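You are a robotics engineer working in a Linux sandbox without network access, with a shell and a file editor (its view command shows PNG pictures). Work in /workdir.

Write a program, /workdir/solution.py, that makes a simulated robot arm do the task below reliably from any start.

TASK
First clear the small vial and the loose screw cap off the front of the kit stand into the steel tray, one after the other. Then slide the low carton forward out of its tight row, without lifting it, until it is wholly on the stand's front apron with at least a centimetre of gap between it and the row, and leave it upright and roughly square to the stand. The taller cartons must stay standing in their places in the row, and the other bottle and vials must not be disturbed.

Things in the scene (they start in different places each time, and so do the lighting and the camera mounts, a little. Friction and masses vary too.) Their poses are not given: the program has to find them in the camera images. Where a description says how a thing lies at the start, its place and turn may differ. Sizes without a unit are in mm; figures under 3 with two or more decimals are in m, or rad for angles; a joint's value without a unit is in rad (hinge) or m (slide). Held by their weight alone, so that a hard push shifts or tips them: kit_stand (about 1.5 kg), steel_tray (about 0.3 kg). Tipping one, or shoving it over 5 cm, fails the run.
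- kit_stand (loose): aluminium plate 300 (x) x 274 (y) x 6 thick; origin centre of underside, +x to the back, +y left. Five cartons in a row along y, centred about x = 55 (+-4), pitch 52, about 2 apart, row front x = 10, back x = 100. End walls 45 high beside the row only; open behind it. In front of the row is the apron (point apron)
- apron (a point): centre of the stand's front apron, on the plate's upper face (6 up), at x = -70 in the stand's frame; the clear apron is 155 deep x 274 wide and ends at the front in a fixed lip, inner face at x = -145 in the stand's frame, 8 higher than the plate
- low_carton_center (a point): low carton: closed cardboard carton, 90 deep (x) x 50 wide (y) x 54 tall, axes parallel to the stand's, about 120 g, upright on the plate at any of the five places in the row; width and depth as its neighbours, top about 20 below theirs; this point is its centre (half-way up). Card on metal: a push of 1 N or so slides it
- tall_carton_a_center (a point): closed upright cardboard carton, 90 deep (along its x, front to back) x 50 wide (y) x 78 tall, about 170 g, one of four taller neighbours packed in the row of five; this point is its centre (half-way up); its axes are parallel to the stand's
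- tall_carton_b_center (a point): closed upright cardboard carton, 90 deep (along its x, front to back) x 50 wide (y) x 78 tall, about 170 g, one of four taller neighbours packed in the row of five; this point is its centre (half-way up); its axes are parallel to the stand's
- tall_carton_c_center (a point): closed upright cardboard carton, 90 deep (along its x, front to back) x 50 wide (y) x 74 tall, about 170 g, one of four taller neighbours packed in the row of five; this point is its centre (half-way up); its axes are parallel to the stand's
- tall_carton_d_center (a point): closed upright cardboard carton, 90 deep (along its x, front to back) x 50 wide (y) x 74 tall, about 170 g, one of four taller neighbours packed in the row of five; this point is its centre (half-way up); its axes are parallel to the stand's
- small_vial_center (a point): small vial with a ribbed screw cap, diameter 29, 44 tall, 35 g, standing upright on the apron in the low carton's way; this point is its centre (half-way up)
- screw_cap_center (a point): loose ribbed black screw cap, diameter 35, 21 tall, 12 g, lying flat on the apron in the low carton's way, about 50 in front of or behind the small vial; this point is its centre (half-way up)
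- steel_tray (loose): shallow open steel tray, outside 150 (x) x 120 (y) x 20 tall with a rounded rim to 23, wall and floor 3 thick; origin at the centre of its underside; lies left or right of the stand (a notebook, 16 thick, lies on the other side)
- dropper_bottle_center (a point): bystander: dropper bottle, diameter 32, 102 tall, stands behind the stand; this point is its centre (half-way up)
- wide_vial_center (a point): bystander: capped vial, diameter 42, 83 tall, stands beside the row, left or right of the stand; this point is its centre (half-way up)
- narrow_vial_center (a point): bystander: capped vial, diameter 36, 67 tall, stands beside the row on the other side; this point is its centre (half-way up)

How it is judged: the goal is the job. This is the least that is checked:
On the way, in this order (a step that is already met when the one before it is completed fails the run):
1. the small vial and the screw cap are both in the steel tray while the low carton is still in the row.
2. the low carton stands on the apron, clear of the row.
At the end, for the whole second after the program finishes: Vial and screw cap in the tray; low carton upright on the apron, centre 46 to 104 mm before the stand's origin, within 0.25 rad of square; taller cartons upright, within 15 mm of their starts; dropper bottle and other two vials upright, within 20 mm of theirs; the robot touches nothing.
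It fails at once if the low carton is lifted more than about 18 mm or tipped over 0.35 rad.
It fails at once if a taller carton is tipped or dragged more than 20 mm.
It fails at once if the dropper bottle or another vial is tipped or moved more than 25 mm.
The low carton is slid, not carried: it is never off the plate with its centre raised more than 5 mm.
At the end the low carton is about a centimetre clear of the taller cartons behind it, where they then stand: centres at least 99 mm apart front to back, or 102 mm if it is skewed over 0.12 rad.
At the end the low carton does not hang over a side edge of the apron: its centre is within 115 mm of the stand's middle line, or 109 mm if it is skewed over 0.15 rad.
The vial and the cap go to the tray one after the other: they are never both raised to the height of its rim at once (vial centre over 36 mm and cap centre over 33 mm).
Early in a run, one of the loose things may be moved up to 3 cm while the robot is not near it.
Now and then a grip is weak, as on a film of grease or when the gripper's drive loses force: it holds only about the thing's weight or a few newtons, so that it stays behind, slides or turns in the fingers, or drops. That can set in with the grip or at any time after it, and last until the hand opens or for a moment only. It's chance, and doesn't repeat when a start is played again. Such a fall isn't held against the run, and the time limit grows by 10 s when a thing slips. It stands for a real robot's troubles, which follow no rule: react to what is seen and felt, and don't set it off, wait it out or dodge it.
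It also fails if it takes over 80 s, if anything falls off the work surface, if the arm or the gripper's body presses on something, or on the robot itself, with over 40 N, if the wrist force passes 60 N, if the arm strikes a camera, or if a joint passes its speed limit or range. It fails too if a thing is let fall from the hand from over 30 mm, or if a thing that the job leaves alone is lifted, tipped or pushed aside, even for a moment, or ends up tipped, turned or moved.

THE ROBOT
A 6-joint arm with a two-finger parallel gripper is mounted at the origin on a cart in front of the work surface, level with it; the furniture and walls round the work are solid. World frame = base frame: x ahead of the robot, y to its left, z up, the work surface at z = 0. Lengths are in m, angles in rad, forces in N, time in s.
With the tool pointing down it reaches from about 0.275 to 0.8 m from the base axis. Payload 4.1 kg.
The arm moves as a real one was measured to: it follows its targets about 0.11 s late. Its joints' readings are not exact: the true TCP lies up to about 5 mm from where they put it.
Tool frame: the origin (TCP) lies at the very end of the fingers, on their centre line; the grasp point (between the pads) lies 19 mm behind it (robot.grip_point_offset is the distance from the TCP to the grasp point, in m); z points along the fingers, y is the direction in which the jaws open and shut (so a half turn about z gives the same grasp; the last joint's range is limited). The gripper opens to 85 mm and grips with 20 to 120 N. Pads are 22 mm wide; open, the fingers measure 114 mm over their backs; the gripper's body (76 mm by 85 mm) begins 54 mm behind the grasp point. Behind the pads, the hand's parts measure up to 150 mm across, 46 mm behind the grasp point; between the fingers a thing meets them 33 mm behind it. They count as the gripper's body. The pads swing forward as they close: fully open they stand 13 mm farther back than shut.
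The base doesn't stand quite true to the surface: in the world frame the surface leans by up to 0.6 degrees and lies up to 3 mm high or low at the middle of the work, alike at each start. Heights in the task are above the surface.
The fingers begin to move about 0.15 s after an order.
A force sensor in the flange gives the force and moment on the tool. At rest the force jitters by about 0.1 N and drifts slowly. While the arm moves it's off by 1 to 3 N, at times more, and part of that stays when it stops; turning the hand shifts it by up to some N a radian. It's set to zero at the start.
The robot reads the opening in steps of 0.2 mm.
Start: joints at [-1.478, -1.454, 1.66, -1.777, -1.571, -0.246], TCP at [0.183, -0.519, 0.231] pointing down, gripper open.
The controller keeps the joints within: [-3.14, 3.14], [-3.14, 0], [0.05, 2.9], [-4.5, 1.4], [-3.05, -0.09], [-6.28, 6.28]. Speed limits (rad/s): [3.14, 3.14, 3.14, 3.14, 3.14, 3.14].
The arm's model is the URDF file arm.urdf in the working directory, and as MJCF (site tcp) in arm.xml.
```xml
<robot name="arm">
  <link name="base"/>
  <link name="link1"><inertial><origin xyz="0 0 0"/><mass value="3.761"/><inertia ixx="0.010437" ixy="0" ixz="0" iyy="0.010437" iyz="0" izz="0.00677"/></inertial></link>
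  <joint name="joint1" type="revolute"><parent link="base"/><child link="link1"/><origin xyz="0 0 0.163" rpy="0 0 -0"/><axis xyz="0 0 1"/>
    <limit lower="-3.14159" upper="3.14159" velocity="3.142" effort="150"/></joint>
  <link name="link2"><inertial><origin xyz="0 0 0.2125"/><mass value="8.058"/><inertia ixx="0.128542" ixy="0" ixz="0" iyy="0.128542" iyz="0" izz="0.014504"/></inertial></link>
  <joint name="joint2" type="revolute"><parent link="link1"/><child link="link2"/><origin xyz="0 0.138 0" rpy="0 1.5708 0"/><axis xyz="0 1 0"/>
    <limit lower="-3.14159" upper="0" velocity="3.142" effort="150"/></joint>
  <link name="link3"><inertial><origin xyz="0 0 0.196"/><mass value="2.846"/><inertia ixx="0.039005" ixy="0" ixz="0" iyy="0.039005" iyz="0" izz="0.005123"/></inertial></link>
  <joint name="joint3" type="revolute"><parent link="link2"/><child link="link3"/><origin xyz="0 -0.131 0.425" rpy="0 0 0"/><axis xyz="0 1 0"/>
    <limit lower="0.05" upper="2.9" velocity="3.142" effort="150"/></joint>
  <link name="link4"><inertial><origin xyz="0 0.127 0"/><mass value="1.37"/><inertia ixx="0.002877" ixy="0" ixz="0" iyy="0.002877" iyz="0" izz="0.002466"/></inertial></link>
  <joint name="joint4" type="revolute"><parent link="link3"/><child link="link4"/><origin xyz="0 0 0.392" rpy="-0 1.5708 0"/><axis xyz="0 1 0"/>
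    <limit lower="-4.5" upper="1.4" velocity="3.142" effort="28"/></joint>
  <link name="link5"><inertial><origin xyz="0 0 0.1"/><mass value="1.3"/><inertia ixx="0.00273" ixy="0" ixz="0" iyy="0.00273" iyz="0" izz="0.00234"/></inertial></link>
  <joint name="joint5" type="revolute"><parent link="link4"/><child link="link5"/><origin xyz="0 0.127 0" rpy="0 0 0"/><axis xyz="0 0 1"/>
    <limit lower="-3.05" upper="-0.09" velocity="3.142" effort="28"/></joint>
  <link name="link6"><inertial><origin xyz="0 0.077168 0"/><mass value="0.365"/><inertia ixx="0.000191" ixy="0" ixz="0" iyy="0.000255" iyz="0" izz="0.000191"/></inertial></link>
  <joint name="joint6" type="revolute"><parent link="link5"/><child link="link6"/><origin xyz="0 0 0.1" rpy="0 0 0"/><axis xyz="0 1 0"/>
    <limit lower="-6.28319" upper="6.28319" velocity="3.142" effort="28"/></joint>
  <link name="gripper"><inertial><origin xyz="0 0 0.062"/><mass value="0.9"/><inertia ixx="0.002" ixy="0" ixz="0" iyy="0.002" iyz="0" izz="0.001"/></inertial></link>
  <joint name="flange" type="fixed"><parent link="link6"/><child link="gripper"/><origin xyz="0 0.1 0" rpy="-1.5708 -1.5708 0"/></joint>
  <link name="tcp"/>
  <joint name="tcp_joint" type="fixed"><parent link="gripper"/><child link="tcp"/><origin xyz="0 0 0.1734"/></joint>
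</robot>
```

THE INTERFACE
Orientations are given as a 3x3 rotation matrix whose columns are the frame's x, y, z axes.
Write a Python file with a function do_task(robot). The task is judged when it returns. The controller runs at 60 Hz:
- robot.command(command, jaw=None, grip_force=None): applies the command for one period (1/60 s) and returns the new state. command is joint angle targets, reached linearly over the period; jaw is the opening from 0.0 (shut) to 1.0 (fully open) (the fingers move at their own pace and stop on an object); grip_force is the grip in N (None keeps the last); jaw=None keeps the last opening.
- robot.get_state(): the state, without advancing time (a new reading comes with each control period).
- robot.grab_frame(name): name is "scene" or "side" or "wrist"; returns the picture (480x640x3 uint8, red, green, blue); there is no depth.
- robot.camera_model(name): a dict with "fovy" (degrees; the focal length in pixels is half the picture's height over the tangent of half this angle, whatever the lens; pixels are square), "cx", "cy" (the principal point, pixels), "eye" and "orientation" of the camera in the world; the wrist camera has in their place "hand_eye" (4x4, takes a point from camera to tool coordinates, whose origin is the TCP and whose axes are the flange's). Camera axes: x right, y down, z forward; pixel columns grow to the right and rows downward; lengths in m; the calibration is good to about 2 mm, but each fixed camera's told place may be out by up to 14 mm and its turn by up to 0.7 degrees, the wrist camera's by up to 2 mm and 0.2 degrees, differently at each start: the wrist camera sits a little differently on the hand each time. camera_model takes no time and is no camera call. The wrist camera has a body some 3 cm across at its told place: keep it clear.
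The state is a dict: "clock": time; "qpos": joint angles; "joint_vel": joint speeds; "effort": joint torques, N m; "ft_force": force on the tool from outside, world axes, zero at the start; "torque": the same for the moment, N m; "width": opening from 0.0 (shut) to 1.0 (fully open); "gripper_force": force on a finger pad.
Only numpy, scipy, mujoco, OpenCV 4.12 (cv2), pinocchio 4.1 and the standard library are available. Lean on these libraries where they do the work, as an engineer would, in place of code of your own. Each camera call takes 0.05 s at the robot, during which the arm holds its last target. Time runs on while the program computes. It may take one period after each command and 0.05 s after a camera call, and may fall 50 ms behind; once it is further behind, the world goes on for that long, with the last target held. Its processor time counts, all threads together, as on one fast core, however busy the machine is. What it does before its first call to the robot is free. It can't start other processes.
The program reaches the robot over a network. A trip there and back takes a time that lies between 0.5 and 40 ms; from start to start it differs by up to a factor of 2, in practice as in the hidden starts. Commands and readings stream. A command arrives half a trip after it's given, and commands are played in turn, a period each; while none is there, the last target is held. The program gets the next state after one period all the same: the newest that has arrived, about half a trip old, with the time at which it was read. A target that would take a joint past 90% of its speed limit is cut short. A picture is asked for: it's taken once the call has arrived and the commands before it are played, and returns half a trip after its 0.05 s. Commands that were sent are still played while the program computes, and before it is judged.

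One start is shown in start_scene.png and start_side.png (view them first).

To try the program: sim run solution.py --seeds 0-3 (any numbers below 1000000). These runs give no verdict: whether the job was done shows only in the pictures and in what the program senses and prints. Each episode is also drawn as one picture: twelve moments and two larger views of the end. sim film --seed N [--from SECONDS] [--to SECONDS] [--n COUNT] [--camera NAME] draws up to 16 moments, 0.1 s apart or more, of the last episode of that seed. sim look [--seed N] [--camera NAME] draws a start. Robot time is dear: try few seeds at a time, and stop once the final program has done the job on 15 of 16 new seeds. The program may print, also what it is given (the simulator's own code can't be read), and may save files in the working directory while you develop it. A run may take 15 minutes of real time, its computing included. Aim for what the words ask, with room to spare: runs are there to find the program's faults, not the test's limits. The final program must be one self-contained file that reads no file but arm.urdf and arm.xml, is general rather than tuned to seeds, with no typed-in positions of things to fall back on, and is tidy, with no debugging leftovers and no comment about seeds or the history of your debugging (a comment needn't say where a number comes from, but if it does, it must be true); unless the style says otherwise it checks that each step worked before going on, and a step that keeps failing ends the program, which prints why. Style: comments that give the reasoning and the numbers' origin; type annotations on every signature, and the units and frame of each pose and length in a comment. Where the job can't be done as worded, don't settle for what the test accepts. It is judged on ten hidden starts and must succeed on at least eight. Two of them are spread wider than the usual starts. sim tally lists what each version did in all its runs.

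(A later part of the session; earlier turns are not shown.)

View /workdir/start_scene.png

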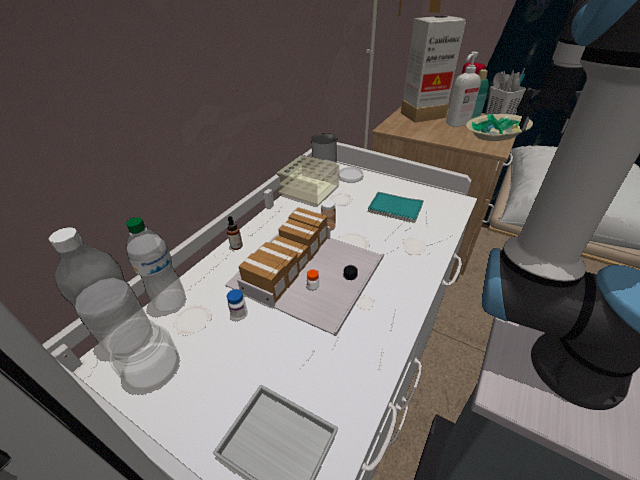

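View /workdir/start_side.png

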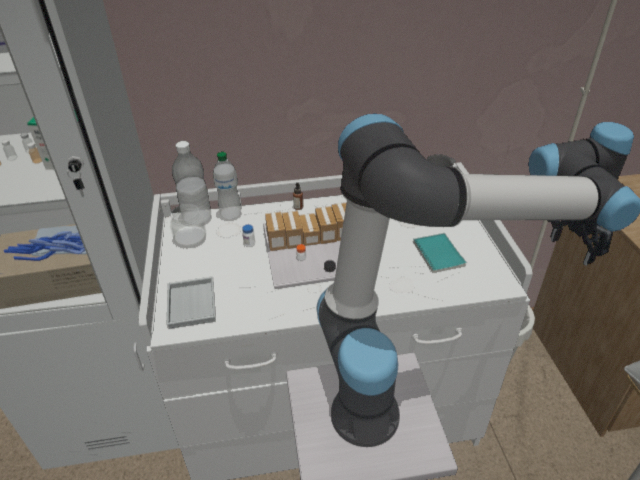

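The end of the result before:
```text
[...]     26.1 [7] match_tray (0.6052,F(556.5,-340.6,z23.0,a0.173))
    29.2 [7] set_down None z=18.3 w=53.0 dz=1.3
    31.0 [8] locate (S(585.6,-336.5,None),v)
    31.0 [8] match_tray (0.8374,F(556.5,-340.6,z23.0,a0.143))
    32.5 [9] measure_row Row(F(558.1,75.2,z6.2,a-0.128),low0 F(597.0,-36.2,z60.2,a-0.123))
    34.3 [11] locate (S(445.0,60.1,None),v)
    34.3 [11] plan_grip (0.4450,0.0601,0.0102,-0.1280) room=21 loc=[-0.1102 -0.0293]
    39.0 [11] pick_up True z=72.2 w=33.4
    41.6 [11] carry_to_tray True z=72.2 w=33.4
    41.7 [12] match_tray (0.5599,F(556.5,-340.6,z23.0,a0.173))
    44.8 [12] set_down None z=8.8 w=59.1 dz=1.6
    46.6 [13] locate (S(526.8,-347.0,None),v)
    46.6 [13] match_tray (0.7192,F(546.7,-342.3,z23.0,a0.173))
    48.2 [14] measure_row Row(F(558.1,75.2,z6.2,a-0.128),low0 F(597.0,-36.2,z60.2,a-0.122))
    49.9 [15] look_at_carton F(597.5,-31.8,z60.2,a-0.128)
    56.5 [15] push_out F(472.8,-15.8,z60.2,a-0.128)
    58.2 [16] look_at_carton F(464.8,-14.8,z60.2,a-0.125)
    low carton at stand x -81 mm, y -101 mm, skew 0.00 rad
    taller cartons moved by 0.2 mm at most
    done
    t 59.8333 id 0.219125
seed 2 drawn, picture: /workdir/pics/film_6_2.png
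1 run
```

```bash
cd /workdir; cat > dev/tr.py <<'E'
import pickle,sys,numpy as np,mujoco
m=mujoco.MjModel.from_xml_path('arm.xml');d=mujoco.MjData(m)
D=pickle.load(open(f'data/r{sys.argv[1]}.pk','rb'));np.set_printoptions(precision=1,suppress=True,linewidth=200)
a,b,k=float(sys.argv[2]),float(sys.argv[3]),int(sys.argv[4])
for r in D['tr'][(D['tr'][:,0]>a)&(D['tr'][:,0]<b)][::k]:
    d.qpos[:]=r[1:7];mujoco.mj_kinematics(m,d);print(f"{r[0]:.2f}",d.site_xpos[0]*1e3,r[7:10],f"w{r[10]*85:.1f} g{r[11]:.1f}")
E
cat > dev/vw.py <<'E'
import pickle,sys,numpy as np,cv2
D=pickle.load(open(f'data/r{sys.argv[1]}.pk','rb'));ix=[int(a) for a in sys.argv[2:]]
im=[cv2.putText(D['v'][i][1].copy(),str(i),(5,470),0,1,(255,255,0),2) for i in ix]
if len(im)%2:im.append(D['scene'])
cv2.imwrite('m.png',np.vstack([np.hstack(im[i:i+2]) for i in range(0,len(im),2)])[...,::-1])
E
python3 dev/tr.py 0.219125 7.8 10.4 5; echo; python3 dev/tr.py 0.219125 15.6 17 5; echo; python3 dev/tr.py 0.219125 22 23.7 6; echo; python3 dev/tr.py 0.219125 27.6 29.2 4; echo;  python3 dev/tr.py 0.219125 52 56.5 12; python3 dev/vw.py 0.219125 4 7 12 13 15 16
```

View /workdir/m.png

View /workdir/pics/film_6_2.png

```text
7.81 [477.6  -8.2  64.8] [-0.8  1.5  0.3] w53.0 g0.0
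7.89 [477.6  -8.2  56.5] [-0.4  0.9  0.1] w53.0 g0.0
7.97 [477.5  -8.2  49.4] [-0.4  1.6  0. ] w53.0 g0.0
8.06 [477.4  -8.2  46.1] [-0.1  2.   0.2] w53.0 g0.0
8.14 [477.5  -8.2  45.2] [-0.1  2.1  0.5] w53.0 g0.0
8.22 [477.5  -8.2  45. ] [-0.2  1.8  0.3] w53.0 g0.0
8.31 [477.6  -8.2  44.4] [-0.1  2.3  0.3] w53.0 g0.0
8.39 [477.6  -8.2  42.2] [0.4 1.9 0.1] w53.0 g0.0
8.47 [477.6  -8.2  39.2] [0.8 1.3 0.5] w53.0 g0.0
8.56 [477.6  -8.2  35.9] [ 0.1  1.6 -0.3] w53.0 g0.0
8.64 [477.5  -8.2  32.5] [0.5 0.9 0.1] w53.0 g0.0
8.72 [477.5  -8.2  29.2] [ 0.8  1.6 -0.7] w53.0 g0.0
8.81 [477.5  -8.2  25.9] [0.5 0.9 0.4] w53.0 g0.0
8.89 [477.5  -8.2  22.7] [-0.1  2.   0.2] w53.0 g0.0
8.97 [477.5  -8.2  20.7] [ 0.4  1.6 -0.1] w53.0 g0.0
9.06 [477.5  -8.2  20.1] [0.  1.8 0.2] w53.0 g0.0
9.14 [477.5  -8.2  20. ] [0.3 1.9 0. ] w53.0 g0.0
9.22 [477.5  -8.2  20. ] [ 0.5  1.8 -0.4] w48.3 g0.0
9.31 [477.5  -8.2  20. ] [0.2 2.  0. ] w36.0 g0.0
9.39 [477.7  -8.2  20.1] [0.4 2.  2. ] w28.1 g30.5
9.47 [477.7  -8.2  20.1] [0.2 1.9 1.8] w28.1 g30.5
9.56 [477.7  -8.2  20.1] [0.1 1.7 1.9] w28.1 g30.5
9.64 [477.5  -8.2  20.2] [ 0.3  1.6 -0.2] w28.4 g11.7
9.72 [477.3  -8.1  22.8] [ 0.3  1.3 -1.3] w28.7 g1.4
9.81 [477.4  -8.1  29. ] [-0.   1.6 -1.5] w28.7 g1.0
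9.89 [477.5  -8.2  36.9] [ 0.   1.7 -1.1] w28.7 g0.7
9.97 [477.5  -8.2  45.2] [0.5 0.9 0.3] w28.7 g0.7
10.06 [477.6  -8.2  53.5] [0.1 1.1 0.2] w25.6 g4.0
10.14 [477.6  -8.2  61.7] [ 0.   1.9 -0.5] w15.6 g0.0
10.22 [477.8  -8.3  67.3] [0.1 1.5 0.4] w2.3 g0.0
10.31 [477.7  -8.2  68.8] [ 0.2  1.7 -0.3] w0.0 g0.0
10.39 [477.6  -8.2  69. ] [ 0.   2.1 -0.2] w0.0 g0.0

15.61 [476.6  -9.9  21.7] [-0.3  1.9  0.4] w53.0 g0.0
15.69 [476.6  -9.8  20.3] [0.  2.1 0.1] w53.0 g0.0
15.78 [476.6  -9.9  20. ] [ 0.1  2.  -0.1] w53.0 g0.0
15.86 [476.6  -9.9  20. ] [-0.3  2.   0.2] w53.0 g0.0
15.94 [476.6  -9.9  20. ] [-0.2  2.   0.2] w43.5 g0.0
16.02 [476.7  -9.9  20. ] [0.1 2.7 0.3] w31.2 g0.0
16.11 [476.8  -9.9  20.1] [-0.2  1.7  2.2] w28.1 g30.5
16.19 [476.8  -9.9  20.1] [0.1 2.1 2.1] w28.1 g30.5
16.27 [476.8  -9.9  20.1] [-0.2  1.5  1.4] w28.1 g30.5
16.36 [476.5  -9.8  20.8] [-0.   2.  -0.8] w28.7 g4.0
16.44 [476.4  -9.8  24.9] [ 0.   2.2 -1.4] w28.7 g2.2
16.52 [476.5  -9.8  32.1] [ 0.2  1.1 -0.7] w28.7 g1.7
16.61 [476.6  -9.9  40.2] [-0.3  2.3 -0.6] w28.7 g1.2
16.69 [476.7  -9.9  48.5] [-0.5  1.7 -0.8] w28.4 g2.2
16.77 [476.7  -9.9  56.9] [-0.8  1.5 -0.6] w22.3 g0.0
16.86 [476.8  -9.9  64.3] [-0.3  1.4  1. ] w9.0 g0.0
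16.94 [476.9  -9.9  67.2] [-0.1  1.8  0.6] w0.2 g0.0

22.01 [476.  -11.8  32.5] [0.5 1.3 0.4] w53.0 g0.0
22.11 [476.1 -11.7  28.5] [0.  1.8 0.4] w53.0 g0.0
22.21 [476.  -11.8  24.5] [0.2 2.1 0.6] w53.0 g0.0
22.31 [476.  -11.8  21.3] [ 0.2  2.1 -0.1] w53.0 g0.0
22.41 [476.  -11.7  20.2] [-0.   1.2  0.2] w53.0 g0.0
22.51 [476.  -11.8  20. ] [-0.2  1.6  0.4] w53.0 g0.0
22.61 [476.1 -11.8  20. ] [-0.3  1.6  0.1] w45.9 g0.0
22.71 [476.1 -11.7  20. ] [-0.1  1.9  0.3] w31.2 g0.0
22.81 [476.2 -11.8  20.1] [0.1 1.6 1.7] w28.1 g30.6
22.91 [476.2 -11.8  20.1] [-0.3  1.5  1.8] w28.1 g30.6
23.01 [476.  -11.8  20.3] [-0.4  1.6 -0.8] w28.1 g30.5
23.11 [475.8 -11.7  23.8] [-0.6  1.1 -1.1] w28.1 g30.5
23.21 [475.9 -11.7  32.1] [ 0.5  2.1 -0.9] w28.1 g30.5
23.31 [476.  -11.7  41.8] [ 0.1  1.9 -0.3] w28.1 g30.5
23.41 [476.1 -11.8  51.8] [ 0.4  2.1 -0.8] w28.1 g30.5
23.51 [476.1 -11.8  61.7] [-0.4  1.6  0.3] w28.1 g30.5
23.61 [476.2 -11.8  69.2] [0.5 2.2 0.3] w28.1 g30.5

27.61 [ 586.1 -335.4   41.8] [-1.1  1.8 -0.5] w28.1 g30.4
27.68 [ 586.1 -335.4   37.8] [-0.1  2.1 -0. ] w28.1 g30.4
27.74 [ 586.1 -335.4   33.8] [-0.5  3.4  0.2] w28.1 g30.4
27.81 [ 586.1 -335.4   29.8] [-0.6  1.4 -0.4] w28.1 g30.4
27.88 [ 586.  -335.4   26.5] [-0.9  2.  -0.5] w28.1 g30.4
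27.94 [ 586.  -335.3   24.6] [-0.8  2.8 -0.8] w28.1 g30.4
28.01 [ 586.  -335.4   24.1] [-0.3  2.6 -0.3] w28.1 g30.4
28.07 [ 586.  -335.4   23.9] [-0.4  2.7 -0.2] w28.1 g30.4
28.14 [ 586.1 -335.4   23.8] [-0.5  2.6  0.1] w28.1 g30.4
28.21 [ 586.1 -335.4   23.3] [-0.4  2.3  0. ] w28.1 g30.4
28.27 [ 586.1 -335.4   22.5] [-0.7  2.1  0.1] w28.1 g30.4
28.34 [ 586.1 -335.4   21.5] [-0.5  2.2  0.2] w28.1 g30.4
28.41 [ 586.1 -335.4   20.5] [-0.4  2.7  0.1] w28.1 g30.4
28.48 [ 586.1 -335.4   19.5] [ 0.1  2.5 -0.1] w28.1 g30.4
28.54 [ 586.1 -335.4   18.5] [-0.1  2.7 -0. ] w28.1 g30.4
28.61 [ 586.4 -335.6   18.2] [-1.   3.3 10. ] w28.1 g31.4
28.68 [ 586.3 -335.6   18.3] [-0.1  2.   2. ] w28.1 g30.7
28.74 [ 586.2 -335.5   18.4] [-0.   2.4  1.2] w28.1 g30.5
28.81 [ 586.1 -335.5   18.3] [0.  2.2 0.9] w28.1 g30.5
28.88 [ 586.1 -335.5   18.3] [-0.2  2.3  0.5] w28.1 g30.5
28.94 [ 586.1 -335.4   18.3] [-0.7  2.5  0.2] w35.2 g0.0
29.01 [ 586.1 -335.4   18.3] [-0.3  2.3  0.3] w44.9 g0.0
29.07 [ 586.1 -335.4   18.3] [-0.4  2.2  0.5] w52.6 g0.0
29.14 [ 586.1 -335.4   18.3] [-0.7  2.1  0.2] w53.0 g0.0

52.01 [662.  -40.1  76.9] [-0.3 -0.5  0.5] w0.0 g0.0
52.21 [662.  -40.1  64.9] [-0.4 -0.9  0.3] w0.0 g0.0
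52.41 [662.  -40.1  52.9] [-1.2 -0.5 -0.1] w0.0 g0.0
52.61 [661.8 -40.1  43.2] [-1.  -0.8 -0.4] w0.0 g0.0
52.81 [661.9 -40.1  42.2] [-0.6 -1.3  0.2] w0.0 g0.0
53.01 [656.5 -39.4  42.2] [ 0.8 -1.3 -0.2] w-0.0 g0.2
53.21 [647.7 -38.3  42.2] [-0.3 -0.6 -0.2] w-0.0 g0.2
53.41 [638.8 -37.1  42.2] [ 0.3 -0.4 -0.4] w-0.0 g0.1
53.61 [629.9 -36.   42.2] [-1.  -0.1 -1.2] w-0.0 g0.2
53.81 [621.  -34.8  42.2] [ 0.6 -0.6 -0.2] w-0.0 g0.2
54.01 [612.  -33.7  42.2] [ 0.4 -1.1 -0.2] w-0.0 g0.2
54.21 [603.1 -32.6  42.2] [-0.4 -1.2 -0.6] w-0.0 g0.2
54.41 [594.2 -31.4  42.2] [ 0.2 -1.7 -0.6] w-0.0 g0.2
54.61 [585.3 -30.2  42.2] [ 0.4 -1.1 -0.3] w-0.0 g0.2
54.81 [576.3 -29.1  42.2] [-0.3 -0.6 -0.3] w-0.0 g0.2
55.01 [567.4 -28.   42.2] [-0.3 -1.3 -0.1] w-0.0 g0.2
55.21 [558.5 -26.8  42.2] [-0.4 -1.2 -0.2] w-0.0 g0.2
55.41 [549.6 -25.7  42.2] [ 0.4 -0.7 -0.5] w-0.0 g0.2
55.61 [540.6 -24.5  42.2] [ 0.2 -0.9 -0.5] w-0.0 g0.2
55.81 [531.7 -23.4  42.2] [-0.1 -1.   0.5] w-0.0 g0.2
56.01 [525.9 -22.6  42.3] [-0.6 -1.   0.2] w-0.0 g0.2
56.21 [525.7 -22.6  42.2] [-0.9 -0.7 -0.4] w0.0 g0.0
56.41 [531.5 -23.4  42.2] [-0.8 -0.9 -0.4] w0.0 g0.0
```

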